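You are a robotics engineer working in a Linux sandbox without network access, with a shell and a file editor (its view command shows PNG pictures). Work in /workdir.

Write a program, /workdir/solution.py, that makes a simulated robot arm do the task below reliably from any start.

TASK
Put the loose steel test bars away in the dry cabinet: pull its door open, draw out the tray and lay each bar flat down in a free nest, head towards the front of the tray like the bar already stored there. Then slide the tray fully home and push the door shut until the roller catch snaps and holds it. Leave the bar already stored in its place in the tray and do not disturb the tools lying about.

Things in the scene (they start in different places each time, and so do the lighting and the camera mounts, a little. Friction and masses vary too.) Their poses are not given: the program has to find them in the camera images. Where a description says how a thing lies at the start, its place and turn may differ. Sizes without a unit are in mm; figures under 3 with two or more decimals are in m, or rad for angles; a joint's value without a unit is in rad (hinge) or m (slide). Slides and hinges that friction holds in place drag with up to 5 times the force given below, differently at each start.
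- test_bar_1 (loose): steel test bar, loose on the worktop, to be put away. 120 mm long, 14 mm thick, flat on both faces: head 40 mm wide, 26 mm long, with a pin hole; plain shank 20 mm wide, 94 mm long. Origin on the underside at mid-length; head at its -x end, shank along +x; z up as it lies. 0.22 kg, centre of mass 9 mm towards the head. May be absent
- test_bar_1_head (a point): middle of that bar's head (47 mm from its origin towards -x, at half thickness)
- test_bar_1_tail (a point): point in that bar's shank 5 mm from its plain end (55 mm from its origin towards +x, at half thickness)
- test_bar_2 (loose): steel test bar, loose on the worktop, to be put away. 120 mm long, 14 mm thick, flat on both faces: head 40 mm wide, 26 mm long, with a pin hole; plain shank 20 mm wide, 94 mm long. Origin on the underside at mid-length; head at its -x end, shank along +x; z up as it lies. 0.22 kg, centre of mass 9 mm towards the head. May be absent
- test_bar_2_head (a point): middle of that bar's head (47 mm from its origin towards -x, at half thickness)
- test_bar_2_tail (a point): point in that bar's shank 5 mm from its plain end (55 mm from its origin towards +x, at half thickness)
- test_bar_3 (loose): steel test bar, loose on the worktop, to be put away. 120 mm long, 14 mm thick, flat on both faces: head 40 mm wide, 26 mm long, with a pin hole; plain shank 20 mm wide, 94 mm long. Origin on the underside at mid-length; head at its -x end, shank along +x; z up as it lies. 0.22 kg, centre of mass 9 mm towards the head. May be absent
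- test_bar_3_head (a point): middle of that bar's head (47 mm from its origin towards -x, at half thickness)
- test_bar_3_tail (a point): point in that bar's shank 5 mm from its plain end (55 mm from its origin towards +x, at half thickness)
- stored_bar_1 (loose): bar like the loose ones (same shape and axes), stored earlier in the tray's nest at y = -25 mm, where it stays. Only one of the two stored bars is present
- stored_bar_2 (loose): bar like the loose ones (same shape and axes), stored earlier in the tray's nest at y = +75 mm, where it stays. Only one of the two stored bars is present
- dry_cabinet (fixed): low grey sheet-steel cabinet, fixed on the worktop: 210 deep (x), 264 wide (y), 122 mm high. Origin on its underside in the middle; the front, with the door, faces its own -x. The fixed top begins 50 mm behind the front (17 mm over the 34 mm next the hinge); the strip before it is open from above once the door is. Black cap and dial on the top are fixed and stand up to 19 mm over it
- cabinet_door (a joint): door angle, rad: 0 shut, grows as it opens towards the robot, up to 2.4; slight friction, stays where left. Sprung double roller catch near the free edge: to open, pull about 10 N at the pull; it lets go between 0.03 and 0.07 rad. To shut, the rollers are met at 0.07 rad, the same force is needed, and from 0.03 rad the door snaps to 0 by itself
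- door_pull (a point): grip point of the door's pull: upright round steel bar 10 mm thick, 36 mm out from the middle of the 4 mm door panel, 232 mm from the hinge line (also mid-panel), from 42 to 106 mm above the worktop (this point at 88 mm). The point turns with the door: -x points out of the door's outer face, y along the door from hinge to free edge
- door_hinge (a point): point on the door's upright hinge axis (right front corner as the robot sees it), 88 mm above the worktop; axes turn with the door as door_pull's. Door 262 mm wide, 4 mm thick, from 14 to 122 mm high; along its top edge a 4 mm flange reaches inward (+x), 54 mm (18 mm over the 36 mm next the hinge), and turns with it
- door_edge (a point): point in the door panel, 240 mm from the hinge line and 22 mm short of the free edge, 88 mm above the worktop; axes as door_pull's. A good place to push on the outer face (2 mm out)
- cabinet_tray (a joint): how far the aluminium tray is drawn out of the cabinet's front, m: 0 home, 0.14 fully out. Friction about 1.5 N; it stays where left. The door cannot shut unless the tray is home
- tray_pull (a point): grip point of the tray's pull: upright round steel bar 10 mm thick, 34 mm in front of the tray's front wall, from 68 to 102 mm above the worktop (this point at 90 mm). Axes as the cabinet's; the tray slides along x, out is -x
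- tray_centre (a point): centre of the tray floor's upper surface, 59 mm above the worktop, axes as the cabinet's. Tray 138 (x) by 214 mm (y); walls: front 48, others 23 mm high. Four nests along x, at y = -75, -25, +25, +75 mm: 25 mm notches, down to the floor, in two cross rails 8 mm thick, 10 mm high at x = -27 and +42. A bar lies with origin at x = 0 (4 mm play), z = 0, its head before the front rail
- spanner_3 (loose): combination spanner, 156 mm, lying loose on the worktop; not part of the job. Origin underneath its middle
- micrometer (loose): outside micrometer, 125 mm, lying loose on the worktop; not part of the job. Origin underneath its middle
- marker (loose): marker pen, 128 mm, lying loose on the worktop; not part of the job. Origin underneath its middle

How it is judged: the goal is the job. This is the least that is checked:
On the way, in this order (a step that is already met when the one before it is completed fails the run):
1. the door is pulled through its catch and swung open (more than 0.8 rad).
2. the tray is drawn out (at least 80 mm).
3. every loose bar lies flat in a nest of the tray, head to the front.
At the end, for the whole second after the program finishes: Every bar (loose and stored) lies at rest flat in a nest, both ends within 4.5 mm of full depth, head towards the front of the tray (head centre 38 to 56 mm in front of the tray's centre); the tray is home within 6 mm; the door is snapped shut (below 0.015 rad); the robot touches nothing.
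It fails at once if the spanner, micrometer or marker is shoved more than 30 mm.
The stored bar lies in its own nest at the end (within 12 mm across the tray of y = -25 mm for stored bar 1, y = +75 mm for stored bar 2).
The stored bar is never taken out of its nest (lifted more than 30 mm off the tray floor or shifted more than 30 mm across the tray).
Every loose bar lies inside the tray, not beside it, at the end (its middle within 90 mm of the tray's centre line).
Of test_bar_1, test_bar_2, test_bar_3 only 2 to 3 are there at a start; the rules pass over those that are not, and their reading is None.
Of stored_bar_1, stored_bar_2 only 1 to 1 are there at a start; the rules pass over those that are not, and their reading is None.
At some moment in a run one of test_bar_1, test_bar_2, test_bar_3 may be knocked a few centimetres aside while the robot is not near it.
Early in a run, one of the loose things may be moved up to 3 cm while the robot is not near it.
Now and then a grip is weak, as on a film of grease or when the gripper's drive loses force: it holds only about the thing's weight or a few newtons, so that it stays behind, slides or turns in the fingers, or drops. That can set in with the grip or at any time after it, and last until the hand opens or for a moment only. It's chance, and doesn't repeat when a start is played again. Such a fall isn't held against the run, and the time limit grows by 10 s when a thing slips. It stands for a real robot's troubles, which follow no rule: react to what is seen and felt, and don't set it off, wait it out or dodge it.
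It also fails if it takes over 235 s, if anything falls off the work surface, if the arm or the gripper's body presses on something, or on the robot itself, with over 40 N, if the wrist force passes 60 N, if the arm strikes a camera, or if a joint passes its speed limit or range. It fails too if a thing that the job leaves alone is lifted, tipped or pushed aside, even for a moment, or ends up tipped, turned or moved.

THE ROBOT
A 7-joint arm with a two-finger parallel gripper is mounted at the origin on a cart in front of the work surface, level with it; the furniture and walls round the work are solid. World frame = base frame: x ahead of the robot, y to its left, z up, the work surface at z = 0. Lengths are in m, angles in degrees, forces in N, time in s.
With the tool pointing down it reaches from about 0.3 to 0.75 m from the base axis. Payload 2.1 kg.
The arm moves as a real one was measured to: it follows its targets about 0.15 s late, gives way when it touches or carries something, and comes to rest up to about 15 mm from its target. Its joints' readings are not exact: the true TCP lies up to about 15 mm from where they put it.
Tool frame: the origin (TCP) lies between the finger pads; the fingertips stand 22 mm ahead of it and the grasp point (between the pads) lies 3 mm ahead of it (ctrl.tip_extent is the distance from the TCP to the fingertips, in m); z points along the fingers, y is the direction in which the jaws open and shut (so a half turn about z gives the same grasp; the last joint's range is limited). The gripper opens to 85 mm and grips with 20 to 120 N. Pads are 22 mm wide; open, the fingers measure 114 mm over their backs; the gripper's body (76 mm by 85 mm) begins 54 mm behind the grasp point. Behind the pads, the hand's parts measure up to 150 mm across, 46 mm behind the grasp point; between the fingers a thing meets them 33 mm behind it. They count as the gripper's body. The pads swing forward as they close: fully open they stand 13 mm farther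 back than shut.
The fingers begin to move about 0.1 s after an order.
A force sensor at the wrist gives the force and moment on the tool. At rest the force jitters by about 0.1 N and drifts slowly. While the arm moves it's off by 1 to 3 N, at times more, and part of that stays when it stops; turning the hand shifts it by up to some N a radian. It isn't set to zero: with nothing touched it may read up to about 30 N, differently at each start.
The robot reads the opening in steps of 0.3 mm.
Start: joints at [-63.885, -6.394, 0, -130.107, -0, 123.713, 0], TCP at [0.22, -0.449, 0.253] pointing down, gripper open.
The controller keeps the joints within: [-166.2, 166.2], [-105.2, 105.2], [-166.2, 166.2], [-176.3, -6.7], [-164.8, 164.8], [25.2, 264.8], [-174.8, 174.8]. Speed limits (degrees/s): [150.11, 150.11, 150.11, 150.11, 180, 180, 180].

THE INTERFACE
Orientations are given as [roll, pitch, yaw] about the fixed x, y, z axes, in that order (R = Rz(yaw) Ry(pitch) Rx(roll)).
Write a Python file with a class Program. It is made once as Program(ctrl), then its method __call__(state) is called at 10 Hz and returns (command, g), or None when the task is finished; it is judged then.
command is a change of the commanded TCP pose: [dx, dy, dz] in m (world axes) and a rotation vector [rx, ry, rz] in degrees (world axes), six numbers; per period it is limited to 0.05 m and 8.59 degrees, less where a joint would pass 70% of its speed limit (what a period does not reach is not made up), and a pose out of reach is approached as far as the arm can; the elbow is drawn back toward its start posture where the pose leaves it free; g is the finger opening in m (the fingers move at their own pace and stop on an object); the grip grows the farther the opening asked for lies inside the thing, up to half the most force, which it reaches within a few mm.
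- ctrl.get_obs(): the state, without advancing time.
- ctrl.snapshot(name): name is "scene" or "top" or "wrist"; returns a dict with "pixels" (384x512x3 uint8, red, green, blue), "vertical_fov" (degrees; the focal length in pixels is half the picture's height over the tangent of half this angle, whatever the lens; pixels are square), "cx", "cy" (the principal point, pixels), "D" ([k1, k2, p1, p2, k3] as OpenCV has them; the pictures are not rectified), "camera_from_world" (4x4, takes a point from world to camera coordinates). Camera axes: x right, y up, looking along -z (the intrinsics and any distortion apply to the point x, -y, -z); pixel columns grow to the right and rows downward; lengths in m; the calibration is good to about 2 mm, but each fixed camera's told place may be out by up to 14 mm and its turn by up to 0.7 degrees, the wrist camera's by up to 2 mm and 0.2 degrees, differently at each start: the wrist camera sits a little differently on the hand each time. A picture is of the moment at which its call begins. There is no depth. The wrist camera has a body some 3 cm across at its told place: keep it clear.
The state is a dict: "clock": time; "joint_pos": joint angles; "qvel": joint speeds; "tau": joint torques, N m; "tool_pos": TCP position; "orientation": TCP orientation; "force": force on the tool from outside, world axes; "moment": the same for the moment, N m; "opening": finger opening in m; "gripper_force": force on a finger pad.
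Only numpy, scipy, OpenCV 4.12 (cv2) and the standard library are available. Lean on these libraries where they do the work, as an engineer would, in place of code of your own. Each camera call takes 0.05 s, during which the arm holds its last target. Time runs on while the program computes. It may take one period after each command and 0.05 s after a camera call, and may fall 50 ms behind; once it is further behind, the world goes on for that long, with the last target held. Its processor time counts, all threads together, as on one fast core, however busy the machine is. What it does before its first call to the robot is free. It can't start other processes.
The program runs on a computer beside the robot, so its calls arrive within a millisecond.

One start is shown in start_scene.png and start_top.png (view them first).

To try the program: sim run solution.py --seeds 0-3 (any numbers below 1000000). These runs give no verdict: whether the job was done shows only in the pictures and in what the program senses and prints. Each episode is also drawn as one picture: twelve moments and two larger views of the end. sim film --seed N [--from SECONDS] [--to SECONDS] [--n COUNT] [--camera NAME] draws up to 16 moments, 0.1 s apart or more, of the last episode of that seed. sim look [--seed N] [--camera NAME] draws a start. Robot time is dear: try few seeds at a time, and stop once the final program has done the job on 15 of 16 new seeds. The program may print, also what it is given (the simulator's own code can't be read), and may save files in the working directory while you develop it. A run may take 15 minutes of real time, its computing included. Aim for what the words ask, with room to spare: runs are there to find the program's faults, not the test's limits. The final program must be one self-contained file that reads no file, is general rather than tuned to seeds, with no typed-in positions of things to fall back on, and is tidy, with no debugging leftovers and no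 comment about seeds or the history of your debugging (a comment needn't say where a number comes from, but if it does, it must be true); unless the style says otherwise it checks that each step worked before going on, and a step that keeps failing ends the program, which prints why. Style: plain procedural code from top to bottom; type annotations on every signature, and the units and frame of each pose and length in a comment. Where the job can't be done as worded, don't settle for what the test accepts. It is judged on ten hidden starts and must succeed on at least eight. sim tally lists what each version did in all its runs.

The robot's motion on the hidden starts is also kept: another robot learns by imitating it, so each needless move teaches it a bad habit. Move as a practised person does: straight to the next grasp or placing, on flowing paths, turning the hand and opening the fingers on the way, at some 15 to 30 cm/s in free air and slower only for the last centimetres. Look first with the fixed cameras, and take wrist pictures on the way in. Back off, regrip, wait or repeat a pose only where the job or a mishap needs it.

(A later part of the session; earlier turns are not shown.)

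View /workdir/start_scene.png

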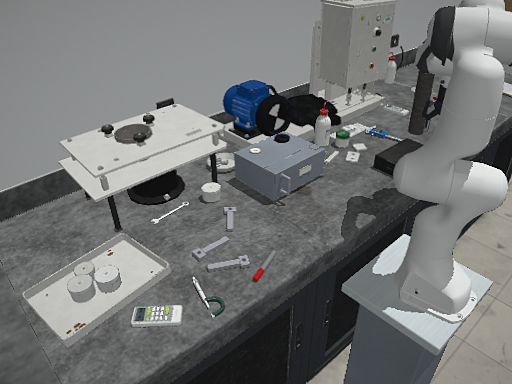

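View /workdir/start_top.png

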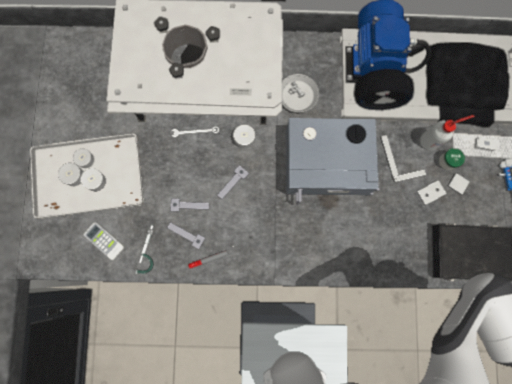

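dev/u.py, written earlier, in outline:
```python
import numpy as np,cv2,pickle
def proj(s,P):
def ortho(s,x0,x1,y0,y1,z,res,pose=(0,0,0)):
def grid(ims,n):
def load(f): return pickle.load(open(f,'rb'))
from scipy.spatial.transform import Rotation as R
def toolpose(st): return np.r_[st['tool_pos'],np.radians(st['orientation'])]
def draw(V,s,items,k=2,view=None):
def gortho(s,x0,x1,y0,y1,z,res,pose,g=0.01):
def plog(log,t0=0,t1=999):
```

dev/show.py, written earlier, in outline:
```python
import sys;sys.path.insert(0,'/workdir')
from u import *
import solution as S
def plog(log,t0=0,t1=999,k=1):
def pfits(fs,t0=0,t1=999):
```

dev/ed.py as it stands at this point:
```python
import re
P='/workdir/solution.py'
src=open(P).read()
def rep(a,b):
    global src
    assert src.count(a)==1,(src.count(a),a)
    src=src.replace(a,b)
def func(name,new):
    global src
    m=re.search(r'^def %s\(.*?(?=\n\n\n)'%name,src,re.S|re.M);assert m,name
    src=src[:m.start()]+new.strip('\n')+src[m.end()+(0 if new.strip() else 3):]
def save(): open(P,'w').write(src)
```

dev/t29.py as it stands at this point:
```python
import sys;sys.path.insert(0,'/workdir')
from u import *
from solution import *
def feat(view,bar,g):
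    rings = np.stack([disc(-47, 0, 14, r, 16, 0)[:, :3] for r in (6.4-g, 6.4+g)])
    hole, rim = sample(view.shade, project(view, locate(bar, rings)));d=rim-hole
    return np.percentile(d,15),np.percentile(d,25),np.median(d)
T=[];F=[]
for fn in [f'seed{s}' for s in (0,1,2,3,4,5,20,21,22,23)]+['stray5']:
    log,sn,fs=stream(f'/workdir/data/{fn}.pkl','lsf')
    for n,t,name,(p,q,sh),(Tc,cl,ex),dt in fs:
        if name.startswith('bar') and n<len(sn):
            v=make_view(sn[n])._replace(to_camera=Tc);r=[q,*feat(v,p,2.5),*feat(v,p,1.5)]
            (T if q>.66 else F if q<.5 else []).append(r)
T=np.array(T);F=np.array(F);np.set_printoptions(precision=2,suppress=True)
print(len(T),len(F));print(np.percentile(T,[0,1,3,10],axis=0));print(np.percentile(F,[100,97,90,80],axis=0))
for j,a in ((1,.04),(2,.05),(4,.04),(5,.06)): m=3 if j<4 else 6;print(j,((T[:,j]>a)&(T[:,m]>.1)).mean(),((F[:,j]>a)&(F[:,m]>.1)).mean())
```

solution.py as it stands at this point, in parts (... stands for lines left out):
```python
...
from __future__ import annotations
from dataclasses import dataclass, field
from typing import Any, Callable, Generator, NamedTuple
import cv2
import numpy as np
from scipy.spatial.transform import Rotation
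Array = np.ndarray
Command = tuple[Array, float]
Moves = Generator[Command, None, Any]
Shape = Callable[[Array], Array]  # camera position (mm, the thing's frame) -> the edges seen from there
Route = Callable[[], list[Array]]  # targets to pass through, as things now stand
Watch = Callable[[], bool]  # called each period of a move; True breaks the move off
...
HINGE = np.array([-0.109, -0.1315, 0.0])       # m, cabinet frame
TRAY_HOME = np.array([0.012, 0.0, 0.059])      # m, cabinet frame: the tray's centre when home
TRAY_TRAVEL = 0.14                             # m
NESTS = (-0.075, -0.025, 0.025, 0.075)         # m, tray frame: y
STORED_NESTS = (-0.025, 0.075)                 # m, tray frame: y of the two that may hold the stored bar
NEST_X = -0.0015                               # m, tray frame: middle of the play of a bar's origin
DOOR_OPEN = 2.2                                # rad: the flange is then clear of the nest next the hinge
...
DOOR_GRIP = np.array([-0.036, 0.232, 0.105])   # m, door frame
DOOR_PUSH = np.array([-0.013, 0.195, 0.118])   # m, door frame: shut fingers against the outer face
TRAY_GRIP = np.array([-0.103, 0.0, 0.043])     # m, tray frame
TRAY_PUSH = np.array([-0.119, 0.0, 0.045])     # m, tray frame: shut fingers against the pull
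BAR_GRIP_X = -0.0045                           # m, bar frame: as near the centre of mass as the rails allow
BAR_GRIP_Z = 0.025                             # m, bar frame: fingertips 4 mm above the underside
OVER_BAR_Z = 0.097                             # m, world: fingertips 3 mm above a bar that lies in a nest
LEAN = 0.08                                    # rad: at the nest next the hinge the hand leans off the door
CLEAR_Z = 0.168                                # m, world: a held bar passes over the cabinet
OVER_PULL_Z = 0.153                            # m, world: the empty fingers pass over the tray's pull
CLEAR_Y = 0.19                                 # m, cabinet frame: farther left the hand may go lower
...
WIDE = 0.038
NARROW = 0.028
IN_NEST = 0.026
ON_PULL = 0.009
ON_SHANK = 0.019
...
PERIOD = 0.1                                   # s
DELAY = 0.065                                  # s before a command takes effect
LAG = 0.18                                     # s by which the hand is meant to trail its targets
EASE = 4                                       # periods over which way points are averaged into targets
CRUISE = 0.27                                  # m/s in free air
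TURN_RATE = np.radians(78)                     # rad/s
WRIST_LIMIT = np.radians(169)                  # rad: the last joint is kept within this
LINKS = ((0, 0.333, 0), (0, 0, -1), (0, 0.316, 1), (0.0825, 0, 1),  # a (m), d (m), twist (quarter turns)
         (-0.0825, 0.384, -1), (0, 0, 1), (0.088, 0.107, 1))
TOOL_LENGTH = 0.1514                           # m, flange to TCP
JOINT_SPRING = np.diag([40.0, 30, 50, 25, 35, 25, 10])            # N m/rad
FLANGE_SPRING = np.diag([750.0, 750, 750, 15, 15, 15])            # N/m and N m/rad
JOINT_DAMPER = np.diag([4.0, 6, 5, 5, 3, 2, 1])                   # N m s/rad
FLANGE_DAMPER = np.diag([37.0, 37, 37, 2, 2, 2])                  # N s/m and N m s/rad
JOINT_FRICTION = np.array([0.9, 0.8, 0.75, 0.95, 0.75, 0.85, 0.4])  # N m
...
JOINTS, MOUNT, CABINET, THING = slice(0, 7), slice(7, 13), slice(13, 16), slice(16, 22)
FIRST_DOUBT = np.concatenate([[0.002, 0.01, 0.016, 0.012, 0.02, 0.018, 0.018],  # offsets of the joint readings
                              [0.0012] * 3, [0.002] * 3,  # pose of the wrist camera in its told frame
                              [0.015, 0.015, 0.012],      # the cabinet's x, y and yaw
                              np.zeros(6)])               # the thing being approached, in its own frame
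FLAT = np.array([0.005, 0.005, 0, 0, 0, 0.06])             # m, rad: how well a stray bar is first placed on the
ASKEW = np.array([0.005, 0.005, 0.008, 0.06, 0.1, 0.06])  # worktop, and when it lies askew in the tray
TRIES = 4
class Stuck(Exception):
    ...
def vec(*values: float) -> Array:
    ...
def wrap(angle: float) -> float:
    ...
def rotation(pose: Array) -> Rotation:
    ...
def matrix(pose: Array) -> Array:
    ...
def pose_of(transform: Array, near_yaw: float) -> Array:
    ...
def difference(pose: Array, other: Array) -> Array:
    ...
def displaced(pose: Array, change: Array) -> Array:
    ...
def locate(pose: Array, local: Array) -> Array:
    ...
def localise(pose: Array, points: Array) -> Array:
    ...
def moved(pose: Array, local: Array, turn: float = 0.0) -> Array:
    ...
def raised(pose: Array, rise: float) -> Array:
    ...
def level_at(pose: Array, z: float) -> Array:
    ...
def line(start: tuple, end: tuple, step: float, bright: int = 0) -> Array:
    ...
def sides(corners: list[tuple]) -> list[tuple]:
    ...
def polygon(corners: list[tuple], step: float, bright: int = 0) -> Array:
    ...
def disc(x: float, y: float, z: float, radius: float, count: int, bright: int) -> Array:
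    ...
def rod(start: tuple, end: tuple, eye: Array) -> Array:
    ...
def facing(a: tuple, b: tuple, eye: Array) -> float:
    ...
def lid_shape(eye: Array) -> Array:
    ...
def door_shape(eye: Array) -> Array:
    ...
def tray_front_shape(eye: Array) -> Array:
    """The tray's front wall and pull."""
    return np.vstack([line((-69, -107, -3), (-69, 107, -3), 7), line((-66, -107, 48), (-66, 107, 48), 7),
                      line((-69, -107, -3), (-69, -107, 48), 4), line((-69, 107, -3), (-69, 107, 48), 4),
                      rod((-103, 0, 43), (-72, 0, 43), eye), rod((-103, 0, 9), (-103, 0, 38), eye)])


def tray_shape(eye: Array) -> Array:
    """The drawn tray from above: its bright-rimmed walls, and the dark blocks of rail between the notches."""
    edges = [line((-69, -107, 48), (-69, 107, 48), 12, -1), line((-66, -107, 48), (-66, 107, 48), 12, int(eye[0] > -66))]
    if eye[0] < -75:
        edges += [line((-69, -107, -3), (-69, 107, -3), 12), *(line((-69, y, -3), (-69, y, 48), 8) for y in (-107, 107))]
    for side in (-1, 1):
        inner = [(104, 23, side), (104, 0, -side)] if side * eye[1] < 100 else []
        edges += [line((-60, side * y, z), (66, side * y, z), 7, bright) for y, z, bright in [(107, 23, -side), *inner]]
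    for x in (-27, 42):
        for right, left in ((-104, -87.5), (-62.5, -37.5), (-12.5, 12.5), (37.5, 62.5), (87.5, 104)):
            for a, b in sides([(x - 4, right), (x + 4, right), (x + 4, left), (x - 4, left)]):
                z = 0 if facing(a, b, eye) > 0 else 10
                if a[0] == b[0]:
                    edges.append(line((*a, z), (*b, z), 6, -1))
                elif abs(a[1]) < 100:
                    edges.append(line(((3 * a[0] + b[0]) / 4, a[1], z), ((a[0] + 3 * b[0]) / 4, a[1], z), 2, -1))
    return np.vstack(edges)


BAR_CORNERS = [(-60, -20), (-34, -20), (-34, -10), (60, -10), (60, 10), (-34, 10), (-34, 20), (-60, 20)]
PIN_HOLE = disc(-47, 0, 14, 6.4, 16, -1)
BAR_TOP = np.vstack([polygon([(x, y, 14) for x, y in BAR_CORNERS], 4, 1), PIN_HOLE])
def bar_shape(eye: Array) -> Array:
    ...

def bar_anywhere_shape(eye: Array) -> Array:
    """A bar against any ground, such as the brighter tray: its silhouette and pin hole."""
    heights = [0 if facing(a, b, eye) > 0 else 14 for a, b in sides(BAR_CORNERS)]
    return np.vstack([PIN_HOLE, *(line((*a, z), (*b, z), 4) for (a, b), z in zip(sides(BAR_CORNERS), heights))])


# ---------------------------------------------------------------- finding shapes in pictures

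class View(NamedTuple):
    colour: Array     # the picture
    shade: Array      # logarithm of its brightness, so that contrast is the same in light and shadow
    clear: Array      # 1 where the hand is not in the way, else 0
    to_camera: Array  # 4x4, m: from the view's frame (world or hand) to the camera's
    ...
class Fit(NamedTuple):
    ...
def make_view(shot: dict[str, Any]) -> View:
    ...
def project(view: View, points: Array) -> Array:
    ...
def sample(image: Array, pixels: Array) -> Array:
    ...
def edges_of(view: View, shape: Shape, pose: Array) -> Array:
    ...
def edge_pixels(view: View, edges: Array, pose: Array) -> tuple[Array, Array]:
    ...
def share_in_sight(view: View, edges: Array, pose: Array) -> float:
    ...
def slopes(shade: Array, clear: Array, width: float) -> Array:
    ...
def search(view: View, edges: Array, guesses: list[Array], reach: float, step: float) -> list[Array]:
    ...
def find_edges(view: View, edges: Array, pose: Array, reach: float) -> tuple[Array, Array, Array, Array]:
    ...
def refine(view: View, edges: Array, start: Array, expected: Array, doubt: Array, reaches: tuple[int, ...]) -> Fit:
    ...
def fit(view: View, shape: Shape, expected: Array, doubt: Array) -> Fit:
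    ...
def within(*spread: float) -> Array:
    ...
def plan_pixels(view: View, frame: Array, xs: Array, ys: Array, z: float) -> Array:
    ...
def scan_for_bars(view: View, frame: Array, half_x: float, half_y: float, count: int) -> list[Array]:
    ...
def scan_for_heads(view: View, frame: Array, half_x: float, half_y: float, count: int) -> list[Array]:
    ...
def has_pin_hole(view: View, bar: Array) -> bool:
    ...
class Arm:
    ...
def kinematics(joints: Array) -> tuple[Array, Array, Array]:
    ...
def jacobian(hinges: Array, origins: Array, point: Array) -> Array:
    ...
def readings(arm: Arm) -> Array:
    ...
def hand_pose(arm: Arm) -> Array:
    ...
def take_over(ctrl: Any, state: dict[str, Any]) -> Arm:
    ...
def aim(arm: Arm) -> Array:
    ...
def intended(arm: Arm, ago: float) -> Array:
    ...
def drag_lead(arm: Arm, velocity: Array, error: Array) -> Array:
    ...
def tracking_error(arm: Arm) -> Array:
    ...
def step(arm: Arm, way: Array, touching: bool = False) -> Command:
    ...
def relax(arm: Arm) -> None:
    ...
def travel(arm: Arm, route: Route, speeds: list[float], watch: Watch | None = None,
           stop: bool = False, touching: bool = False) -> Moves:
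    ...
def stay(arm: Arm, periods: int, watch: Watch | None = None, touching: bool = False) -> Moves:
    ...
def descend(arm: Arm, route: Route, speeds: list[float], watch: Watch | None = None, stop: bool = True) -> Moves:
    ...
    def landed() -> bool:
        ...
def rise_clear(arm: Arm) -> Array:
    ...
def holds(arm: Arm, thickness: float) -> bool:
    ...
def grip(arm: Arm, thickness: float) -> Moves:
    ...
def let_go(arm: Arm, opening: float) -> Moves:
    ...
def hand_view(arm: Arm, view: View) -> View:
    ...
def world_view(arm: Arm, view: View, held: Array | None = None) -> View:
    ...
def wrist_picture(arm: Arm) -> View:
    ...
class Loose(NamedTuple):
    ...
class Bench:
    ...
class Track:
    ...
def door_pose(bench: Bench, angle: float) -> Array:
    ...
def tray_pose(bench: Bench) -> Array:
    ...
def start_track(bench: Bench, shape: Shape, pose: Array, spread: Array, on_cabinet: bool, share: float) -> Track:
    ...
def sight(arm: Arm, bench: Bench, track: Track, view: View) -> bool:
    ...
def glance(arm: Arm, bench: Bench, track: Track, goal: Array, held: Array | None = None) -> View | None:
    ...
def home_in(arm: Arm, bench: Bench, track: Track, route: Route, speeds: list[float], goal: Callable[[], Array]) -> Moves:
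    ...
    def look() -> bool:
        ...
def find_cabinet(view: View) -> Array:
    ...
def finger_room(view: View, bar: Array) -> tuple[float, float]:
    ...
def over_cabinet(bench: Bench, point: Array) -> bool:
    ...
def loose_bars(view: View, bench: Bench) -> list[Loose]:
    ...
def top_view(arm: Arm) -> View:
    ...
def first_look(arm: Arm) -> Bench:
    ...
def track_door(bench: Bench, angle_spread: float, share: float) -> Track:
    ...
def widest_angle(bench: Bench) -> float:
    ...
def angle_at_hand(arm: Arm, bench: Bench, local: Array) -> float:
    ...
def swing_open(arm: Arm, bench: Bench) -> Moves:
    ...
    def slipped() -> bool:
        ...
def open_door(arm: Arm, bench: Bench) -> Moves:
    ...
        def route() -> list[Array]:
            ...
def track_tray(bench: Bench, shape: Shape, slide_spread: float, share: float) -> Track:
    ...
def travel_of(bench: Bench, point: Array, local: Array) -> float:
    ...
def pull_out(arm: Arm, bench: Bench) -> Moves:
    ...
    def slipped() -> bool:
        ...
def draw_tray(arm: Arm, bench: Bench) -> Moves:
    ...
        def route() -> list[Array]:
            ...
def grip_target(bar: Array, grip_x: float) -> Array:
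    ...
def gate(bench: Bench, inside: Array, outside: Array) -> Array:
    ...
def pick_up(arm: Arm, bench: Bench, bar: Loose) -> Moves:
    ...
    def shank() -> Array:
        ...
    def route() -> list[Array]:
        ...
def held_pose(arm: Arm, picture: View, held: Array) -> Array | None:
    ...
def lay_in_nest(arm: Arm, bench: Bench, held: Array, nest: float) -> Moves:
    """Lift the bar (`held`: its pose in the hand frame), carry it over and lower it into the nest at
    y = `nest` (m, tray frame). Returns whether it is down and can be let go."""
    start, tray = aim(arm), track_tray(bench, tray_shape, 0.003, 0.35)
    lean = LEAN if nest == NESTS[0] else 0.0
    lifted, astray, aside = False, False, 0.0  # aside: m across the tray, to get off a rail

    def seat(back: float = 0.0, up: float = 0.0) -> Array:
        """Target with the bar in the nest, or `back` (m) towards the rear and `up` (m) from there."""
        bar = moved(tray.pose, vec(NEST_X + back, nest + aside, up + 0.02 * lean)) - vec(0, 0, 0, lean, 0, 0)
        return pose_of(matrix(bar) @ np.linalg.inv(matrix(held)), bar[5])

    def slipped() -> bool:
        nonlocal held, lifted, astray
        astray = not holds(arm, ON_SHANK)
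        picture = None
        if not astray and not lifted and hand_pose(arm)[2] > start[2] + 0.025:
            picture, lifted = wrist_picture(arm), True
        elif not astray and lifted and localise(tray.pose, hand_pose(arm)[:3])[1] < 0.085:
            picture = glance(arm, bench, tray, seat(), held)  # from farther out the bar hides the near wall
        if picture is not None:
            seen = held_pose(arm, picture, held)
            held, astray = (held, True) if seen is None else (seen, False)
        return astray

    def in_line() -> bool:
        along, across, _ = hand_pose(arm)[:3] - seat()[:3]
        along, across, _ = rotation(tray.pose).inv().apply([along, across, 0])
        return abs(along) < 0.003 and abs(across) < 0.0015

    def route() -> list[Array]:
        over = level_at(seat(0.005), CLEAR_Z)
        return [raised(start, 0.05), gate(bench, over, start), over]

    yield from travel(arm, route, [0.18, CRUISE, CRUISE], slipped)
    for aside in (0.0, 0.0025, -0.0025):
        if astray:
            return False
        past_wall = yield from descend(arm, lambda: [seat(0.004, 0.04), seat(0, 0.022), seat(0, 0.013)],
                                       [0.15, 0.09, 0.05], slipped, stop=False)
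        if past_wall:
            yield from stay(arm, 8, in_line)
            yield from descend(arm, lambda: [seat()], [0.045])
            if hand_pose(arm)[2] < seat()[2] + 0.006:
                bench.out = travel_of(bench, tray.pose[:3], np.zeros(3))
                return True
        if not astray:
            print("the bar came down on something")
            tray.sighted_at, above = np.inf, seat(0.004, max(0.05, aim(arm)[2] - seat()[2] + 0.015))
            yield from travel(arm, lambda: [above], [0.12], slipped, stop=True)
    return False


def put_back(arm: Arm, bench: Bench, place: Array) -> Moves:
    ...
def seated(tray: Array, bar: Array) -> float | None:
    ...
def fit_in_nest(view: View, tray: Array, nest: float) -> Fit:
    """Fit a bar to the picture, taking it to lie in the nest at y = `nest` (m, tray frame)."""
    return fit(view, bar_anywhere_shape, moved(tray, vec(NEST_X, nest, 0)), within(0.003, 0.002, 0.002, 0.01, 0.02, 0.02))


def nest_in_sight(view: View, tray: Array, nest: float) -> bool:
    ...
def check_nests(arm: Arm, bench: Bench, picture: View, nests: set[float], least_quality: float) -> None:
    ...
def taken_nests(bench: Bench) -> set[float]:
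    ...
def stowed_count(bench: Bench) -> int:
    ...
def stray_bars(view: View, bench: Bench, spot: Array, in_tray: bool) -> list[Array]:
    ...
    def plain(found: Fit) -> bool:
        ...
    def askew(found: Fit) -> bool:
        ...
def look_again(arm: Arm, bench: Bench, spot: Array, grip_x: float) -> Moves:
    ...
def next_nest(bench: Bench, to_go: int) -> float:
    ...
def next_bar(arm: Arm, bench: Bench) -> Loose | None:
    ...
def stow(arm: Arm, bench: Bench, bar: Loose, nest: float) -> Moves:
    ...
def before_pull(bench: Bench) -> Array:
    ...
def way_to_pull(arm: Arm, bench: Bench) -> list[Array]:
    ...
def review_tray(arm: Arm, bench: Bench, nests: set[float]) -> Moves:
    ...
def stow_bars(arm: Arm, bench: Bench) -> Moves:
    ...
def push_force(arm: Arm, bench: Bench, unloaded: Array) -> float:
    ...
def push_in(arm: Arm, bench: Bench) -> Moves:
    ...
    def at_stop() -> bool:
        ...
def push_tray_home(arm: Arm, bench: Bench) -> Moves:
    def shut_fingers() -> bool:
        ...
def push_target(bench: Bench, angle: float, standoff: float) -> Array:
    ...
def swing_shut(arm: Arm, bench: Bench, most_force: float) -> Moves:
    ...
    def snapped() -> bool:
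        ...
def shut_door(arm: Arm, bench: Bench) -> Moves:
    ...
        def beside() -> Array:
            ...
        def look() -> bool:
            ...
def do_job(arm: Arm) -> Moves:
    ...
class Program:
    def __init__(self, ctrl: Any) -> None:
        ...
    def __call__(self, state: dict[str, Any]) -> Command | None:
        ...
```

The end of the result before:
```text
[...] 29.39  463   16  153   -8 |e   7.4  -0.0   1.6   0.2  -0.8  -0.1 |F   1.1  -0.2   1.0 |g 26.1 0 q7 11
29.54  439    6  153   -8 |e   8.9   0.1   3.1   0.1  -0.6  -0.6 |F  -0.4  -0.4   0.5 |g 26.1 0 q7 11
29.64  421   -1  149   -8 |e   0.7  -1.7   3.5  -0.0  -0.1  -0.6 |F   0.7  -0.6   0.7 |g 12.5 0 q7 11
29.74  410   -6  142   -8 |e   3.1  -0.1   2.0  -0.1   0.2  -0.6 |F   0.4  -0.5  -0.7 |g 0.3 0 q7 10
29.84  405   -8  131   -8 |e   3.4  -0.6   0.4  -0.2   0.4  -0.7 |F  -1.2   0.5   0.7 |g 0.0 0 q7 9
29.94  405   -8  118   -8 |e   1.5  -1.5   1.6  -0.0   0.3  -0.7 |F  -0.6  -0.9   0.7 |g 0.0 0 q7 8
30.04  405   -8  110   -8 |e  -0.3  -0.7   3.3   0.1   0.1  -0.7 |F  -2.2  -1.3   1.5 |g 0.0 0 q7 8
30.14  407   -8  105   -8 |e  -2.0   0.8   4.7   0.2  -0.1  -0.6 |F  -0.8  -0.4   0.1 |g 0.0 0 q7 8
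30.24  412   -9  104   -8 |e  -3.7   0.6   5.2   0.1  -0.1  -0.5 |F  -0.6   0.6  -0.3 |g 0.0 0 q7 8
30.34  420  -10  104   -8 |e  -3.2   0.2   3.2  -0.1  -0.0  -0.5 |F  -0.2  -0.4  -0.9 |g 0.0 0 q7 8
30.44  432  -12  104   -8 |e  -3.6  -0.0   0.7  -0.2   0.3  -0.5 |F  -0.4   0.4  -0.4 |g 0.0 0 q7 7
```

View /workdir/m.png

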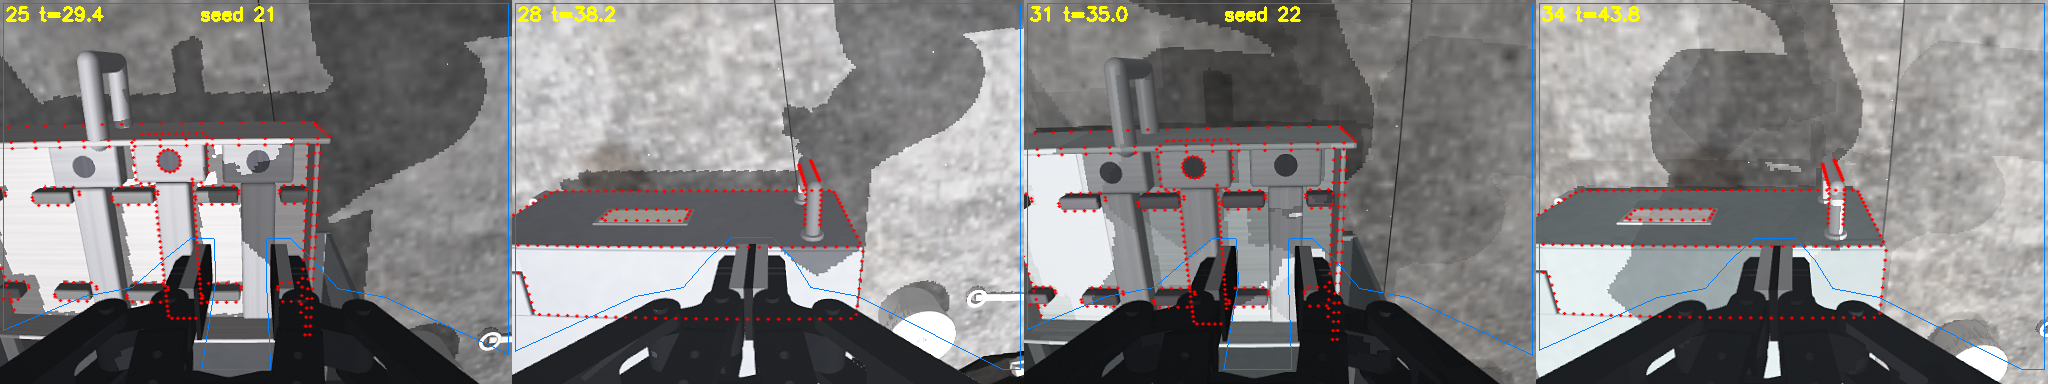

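```bash
cd /workdir/dev && python3 show.py 21 l 20.2 21.1; python3 show.py 21 f 20.3 22.2; python3 show.py 22 l 22.7 23.7;  python3 show.py 22 l 26.3 27.5; python3 show.py 22 l 30.3 31.0; python3 - <<'E'
from u import *
import show
ims=[]
for sd,a,b in ((21,20.2,22.2),(22,21.5,26.5)):
    log,sn,fs=stream(f'/workdir/data/seed{sd}.pkl','lsf')
    ims+=[show.pic(sn,fs,i,1) for i in range(len(sn)) if a<sn[i]['state']['clock']<b]
cv2.imwrite('/workdir/m.png',grid(ims,4))
E
```

View /workdir/m.png

```text
20.23  536   -1   94   -8 |e  -0.6   0.7   1.7   0.3  -0.0  -0.6 |F  -0.3   0.1  -1.6 |g 18.3 63 q7 9
20.32  536   -1   90   -8 |e   0.3   0.7   1.3   0.3   0.1  -0.4 |F   0.2   0.3  -1.6 |g 18.3 63 q7 9
20.43  536   -1   87   -8 |e   0.7   0.5   0.8   0.2   0.1  -0.3 |F   0.1  -0.1  -2.0 |g 18.3 63 q7 9
20.52  536   -1   85   -8 |e   0.7   0.4   0.3   0.1   0.1  -0.2 |F   0.2  -0.0  -1.6 |g 18.3 63 q7 9
20.62  536   -1   84   -8 |e   0.4   0.4   0.1   0.1   0.1  -0.1 |F  -0.0  -0.3  -1.6 |g 18.3 63 q7 9
20.73  536   -0   86   -8 |e  -0.1   0.5  -0.1   0.1   0.1  -0.1 |F  -0.2  -0.1  -1.7 |g 18.3 63 q7 9
20.82  536   -0   86   -8 |e  -0.6   0.5   0.1   0.1   0.1  -0.1 |F  -0.1   0.4  -1.8 |g 18.3 63 q7 9
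20.93  536   -0   86   -8 |e  -0.5   0.4   0.5   0.1   0.1  -0.1 |F   0.2  -0.1   0.1 |g 26.1 0 q7 9
21.02  536   -1   91   -8 |e  -0.3   0.1  -1.3  -0.0   0.0   0.0 |F  -0.2   0.3   0.3 |g 26.1 0 q7 9
15 21.0 tray        538.6  -24.9   60.2    0.2    0.2   -7.9 | d   0.4   0.5   1.2 q 0.52 s 0.47 31ms
15 21.0 bar_anywhe  542.2   -1.7   59.4    0.0    0.1   -8.1 | d   1.1  -0.1   0.0 q 0.67 s 0.88 32ms
15 21.0 bar_anywhe  535.6  -51.2   57.1    0.0   -0.1   -7.4 | d   1.4  -0.0  -2.2 q 0.63 s 0.63 36ms
15 21.0 bar_anywhe  549.2   50.0   60.3   -0.0    0.2   -8.2 | d   1.2   2.1   0.9 q 0.24 s 0.65 36ms
errors [ 0.    0.14  0.69 -0.24  1.35 -0.35  0.5 ] [-0.0004 -0.0006  0.0002  0.0013  0.0005  0.    ]
22.73  585  338   25   86 |e   0.0  -0.9   0.4   0.1   0.1  -0.1 |F   1.0  -0.0   0.2 |g 38.0 0 q7 -52
22.83  585  338   25   86 |e   0.2  -0.7   0.1   0.0   0.2   0.0 |F   0.7   0.1   0.7 |g 38.0 0 q7 -52
22.93  585  338   25   86 |e  -0.4  -0.8  -0.5   0.0   0.4   0.1 |F   0.8   0.1  -0.2 |g 38.0 0 q7 -52
23.03  585  338   25   86 |e  -0.9  -0.8  -0.4   0.1   0.5  -0.0 |F   0.9   0.4   0.3 |g 24.7 0 q7 -52
23.13  585  338   29   86 |e  -0.2  -0.4   0.3   0.0   0.3  -0.1 |F   1.1   0.7  -1.6 |g 18.3 63 q7 -52
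23.23  585  338   38   86 |e  -0.4  -0.6  -0.1   0.1   0.3  -0.1 |F   0.2  -0.6   3.3 |g 18.3 64 q7 -52
23.33  585  336   51   86 |e  -0.7  -0.0  -0.8   0.3   0.1   0.0 |F   0.5   0.2  -0.9 |g 19.3 26 q7 -53
23.43  583  329   67   84 |e  -0.6   1.3  -4.5   0.5  -0.3   0.2 |F   0.3   0.6  -1.3 |g 20.0 5 q7 -53
23.53  581  315   80   81 |e   0.7   2.5  -6.9   0.4  -0.7  -0.1 |F   0.4   0.3  -1.1 |g 20.0 3 q7 -53
23.63  579  301   94   78 |e   2.8   3.1  -6.9   0.3  -0.7  -0.1 |F   0.2   1.7  -0.7 |g 10.5 0 q7 -53
26.33  585  339   29   86 |e  -1.9  -0.7  -1.1   0.1  -0.1  -0.7 |F   1.2   1.0  -1.1 |g 31.9 0 q7 -55
26.43  585  339   26   86 |e  -1.3  -0.5   0.6   0.2  -0.2  -0.4 |F   1.7  -0.3  -0.5 |g 31.9 0 q7 -55
26.53  585  339   25   86 |e  -1.1  -0.3   0.6   0.2  -0.2  -0.3 |F   1.2   0.5  -0.3 |g 31.9 0 q7 -55
26.63  585  339   25   86 |e  -1.2  -0.2  -0.6   0.3  -0.2  -0.3 |F   1.4   0.1  -0.7 |g 31.9 0 q7 -55
26.73  585  339   25   86 |e  -1.6  -0.4  -1.0   0.4   0.0  -0.2 |F   1.4   0.3  -0.1 |g 31.9 0 q7 -55
26.83  585  339   25   86 |e  -1.0  -0.3  -0.3   0.3   0.1  -0.2 |F  -3.8  -2.6  18.9 |g 19.0 36 q7 -55
26.93  585  339   30   86 |e  -0.7  -0.0   0.1   0.2   0.0  -0.2 |F   0.5   0.4  -1.4 |g 18.3 63 q7 -55
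27.03  585  339   39   86 |e  -0.7  -0.1  -0.0   0.2   0.0  -0.2 |F   0.8   0.0   0.2 |g 18.3 63 q7 -55
27.13  584  338   52   86 |e  -0.7  -0.0  -0.9   0.2   0.0  -0.2 |F   0.7   0.3  -1.0 |g 19.7 12 q7 -55
27.23  583  330   67   84 |e  -0.2   0.4  -4.8   0.1  -0.0  -0.2 |F   0.3  -0.1  -2.3 |g 19.7 10 q7 -55
27.33  581  316   80   81 |e   1.3   1.1  -7.8  -0.1  -0.1  -0.1 |F   1.6   1.1  -2.5 |g 19.7 7 q7 -55
27.43  579  302   94   78 |e   3.2   1.7  -7.8  -0.2  -0.2   0.0 |F   0.7   1.8  -0.4 |g 11.2 0 q7 -55
30.31  585  340   25   86 |e  -0.7  -0.6   0.5   0.0   0.1  -0.2 |F   1.0   0.1  -0.6 |g 31.9 0 q7 -56
30.41  585  340   25   86 |e  -0.8  -0.5  -0.6   0.1   0.1  -0.2 |F   0.7   0.2   0.0 |g 31.9 0 q7 -56
30.51  585  340   25   86 |e  -1.2  -0.8  -1.0   0.3   0.2  -0.2 |F   1.1   0.2  -0.1 |g 31.9 0 q7 -56
30.61  585  340   25   86 |e  -0.6  -0.6  -0.2   0.2   0.1  -0.2 |F  -3.1  -4.4  19.4 |g 19.0 36 q7 -56
30.71  585  340   30   86 |e  -0.4  -0.4   0.1   0.1   0.1  -0.2 |F  -0.9  -0.4   6.8 |g 18.3 64 q7 -56
30.81  585  340   39   86 |e  -0.4  -0.4   0.1   0.1   0.1  -0.2 |F   0.3   0.1   1.1 |g 18.3 63 q7 -56
30.91  585  338   52   86 |e  -0.3  -0.4  -0.7   0.1   0.1  -0.2 |F   0.7   0.4  -1.0 |g 18.3 63 q7 -56
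```

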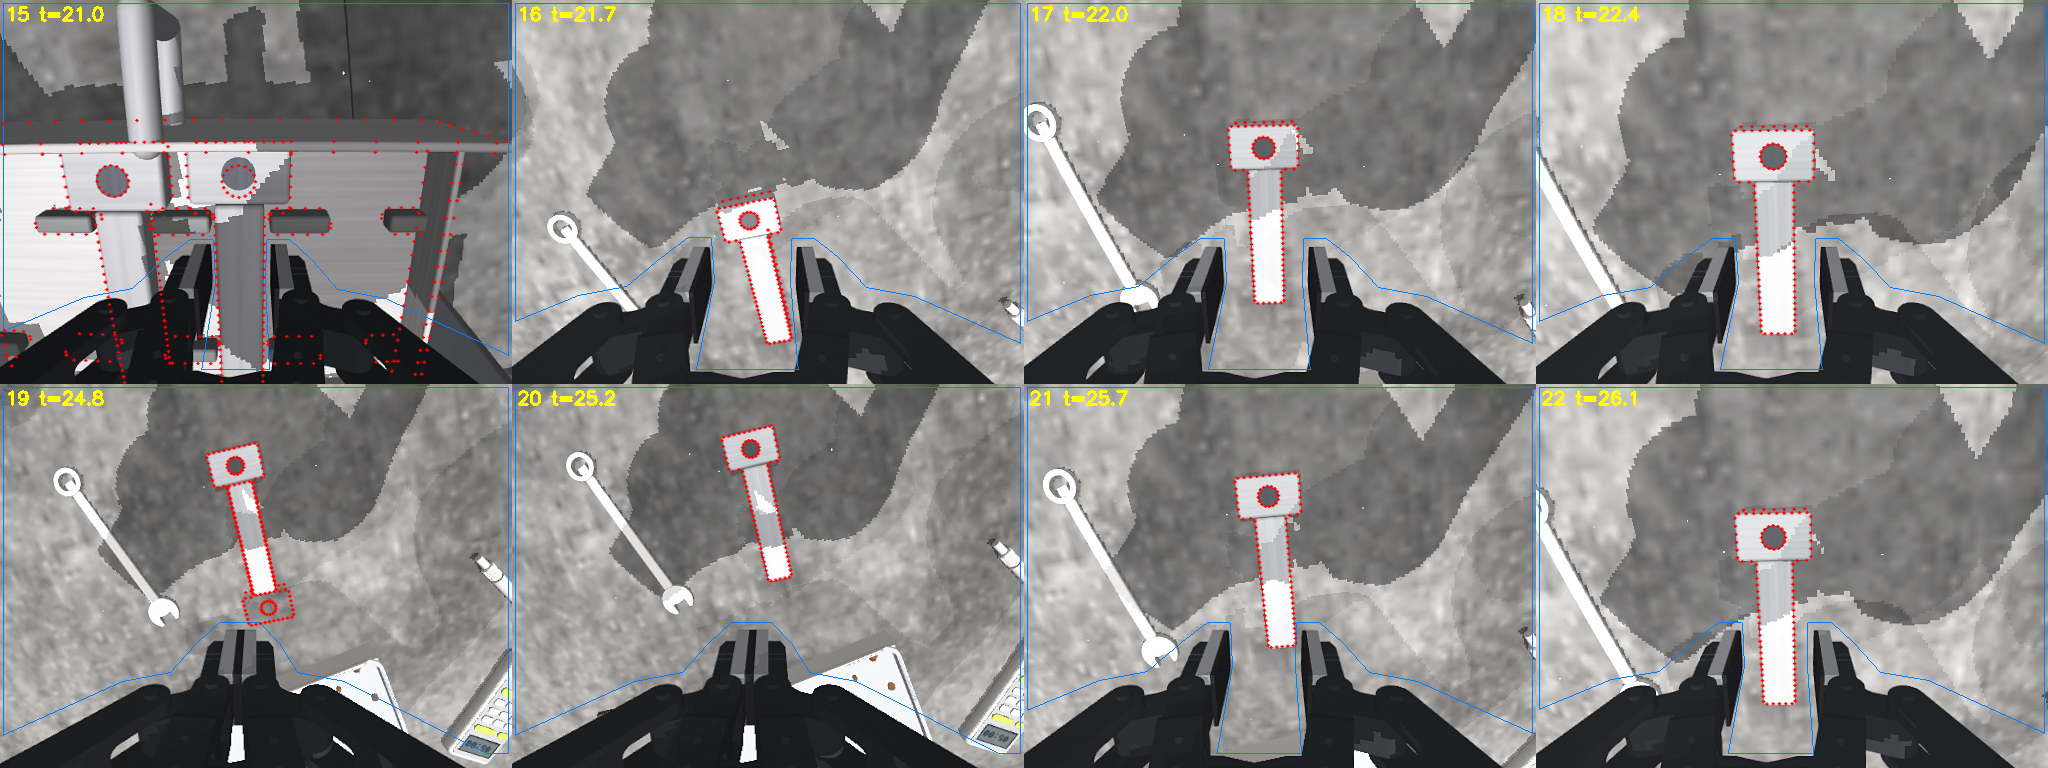

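```bash
cd /workdir/dev && cat > e37.py <<'E'
from ed import *
rep('''# ---------------------------------------------------------------- finding shapes''','''def nested_bar_shape(eye: Array) -> Array:
    """A bar in a nest. The tray's front wall hides the end of its head, so the pin hole counts twice."""
    edges = bar_anywhere_shape(eye)
    return np.vstack([PIN_HOLE, edges[edges[:, 0] > -0.055]])


# ---------------------------------------------------------------- finding shapes''')
rep("fit(view, bar_anywhere_shape, moved(tray, vec(NEST_X","fit(view, nested_bar_shape, moved(tray, vec(NEST_X")
save()
E
python3 e37.py; cat > t31.py <<'E'
import sys;sys.path.insert(0,'/workdir')
from u import *
from solution import *
for fn in [f'seed{s}' for s in (0,1,2,3,4,5,20,21,22,23)]+['stray5']:
    log,sn,fs=stream(f'/workdir/data/{fn}.pkl','lsf');o=[]
    for f in fs:
        n=f[0]
        if f[2]=='tray_shape' and n<len(sn) and sn[n]['state']['gripper_force']<30:
            g=[g for g in fs if g[0]==n][-1];v=make_view(sn[n])._replace(to_camera=g[4][0],clear=np.unpackbits(g[4][1]).reshape(384,512).astype(np.float32))
            tray=f[3][0].copy();tray[3:5]=0;r=[]
            for nest in NESTS:
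                if nest_in_sight(v,tray,nest):
                    x=fit_in_nest(v,tray,nest);r.append('%.0f%s%s'%(x.quality*100,'h'*has_pin_hole(v,x.pose),'s'*(seated(tray,x.pose)==nest) if x.quality>.35 else ''))
                else: r.append('-')
            o.append(' '.join(r))
    print(fn,' | '.join(o))
E
python3 t31.py
```

```text
seed0 82hs 14 - - | 63hs 80hs 16 - | - 64hs 79hs 67hs
seed1 78hs 8 - - | 62hs 79hs 10 63hs | - 64hs 79hs 58hs
seed2 - 18 77hs 70hs | 14 76hs 61hs -
seed3 78hs 11 - - | 51hs 78hs 21 - | - 53hs 80hs 57hs
seed4 18 11 87hs 90hs | 15 89hs 88hs 87hs
seed5 20 11 90hs 86hs | 19 11 88hs 59hs | 19 13 87hs 58hs | 19 11 82hs 47s | 24 13 89hs 84hs | 19 82hs 65hs -
seed20 - 16 69hs 56hs | 13 68hs 60hs 58hs
seed21 - 61hs 84hs 15 | 15 78hs 74hs 15 | - - 65hs 80hs | - 61hs 85hs 85hs
seed22 - 65hs 83hs 14 | - - 64hs 78hs | - 64hs 73hs 84hs
seed23 77hs 11 - - | 63hs 77hs 10 - | - 68hs 79hs 68hs
stray5 21 13 26 45s | 20 10 86hs 42s | 20 11 89hs 43s | 20 13 89hs 39s | 16 12 88hs 36s | 21 11 88hs 38s | 21 12 90hs 40s | 19 12 89hs 36s
```

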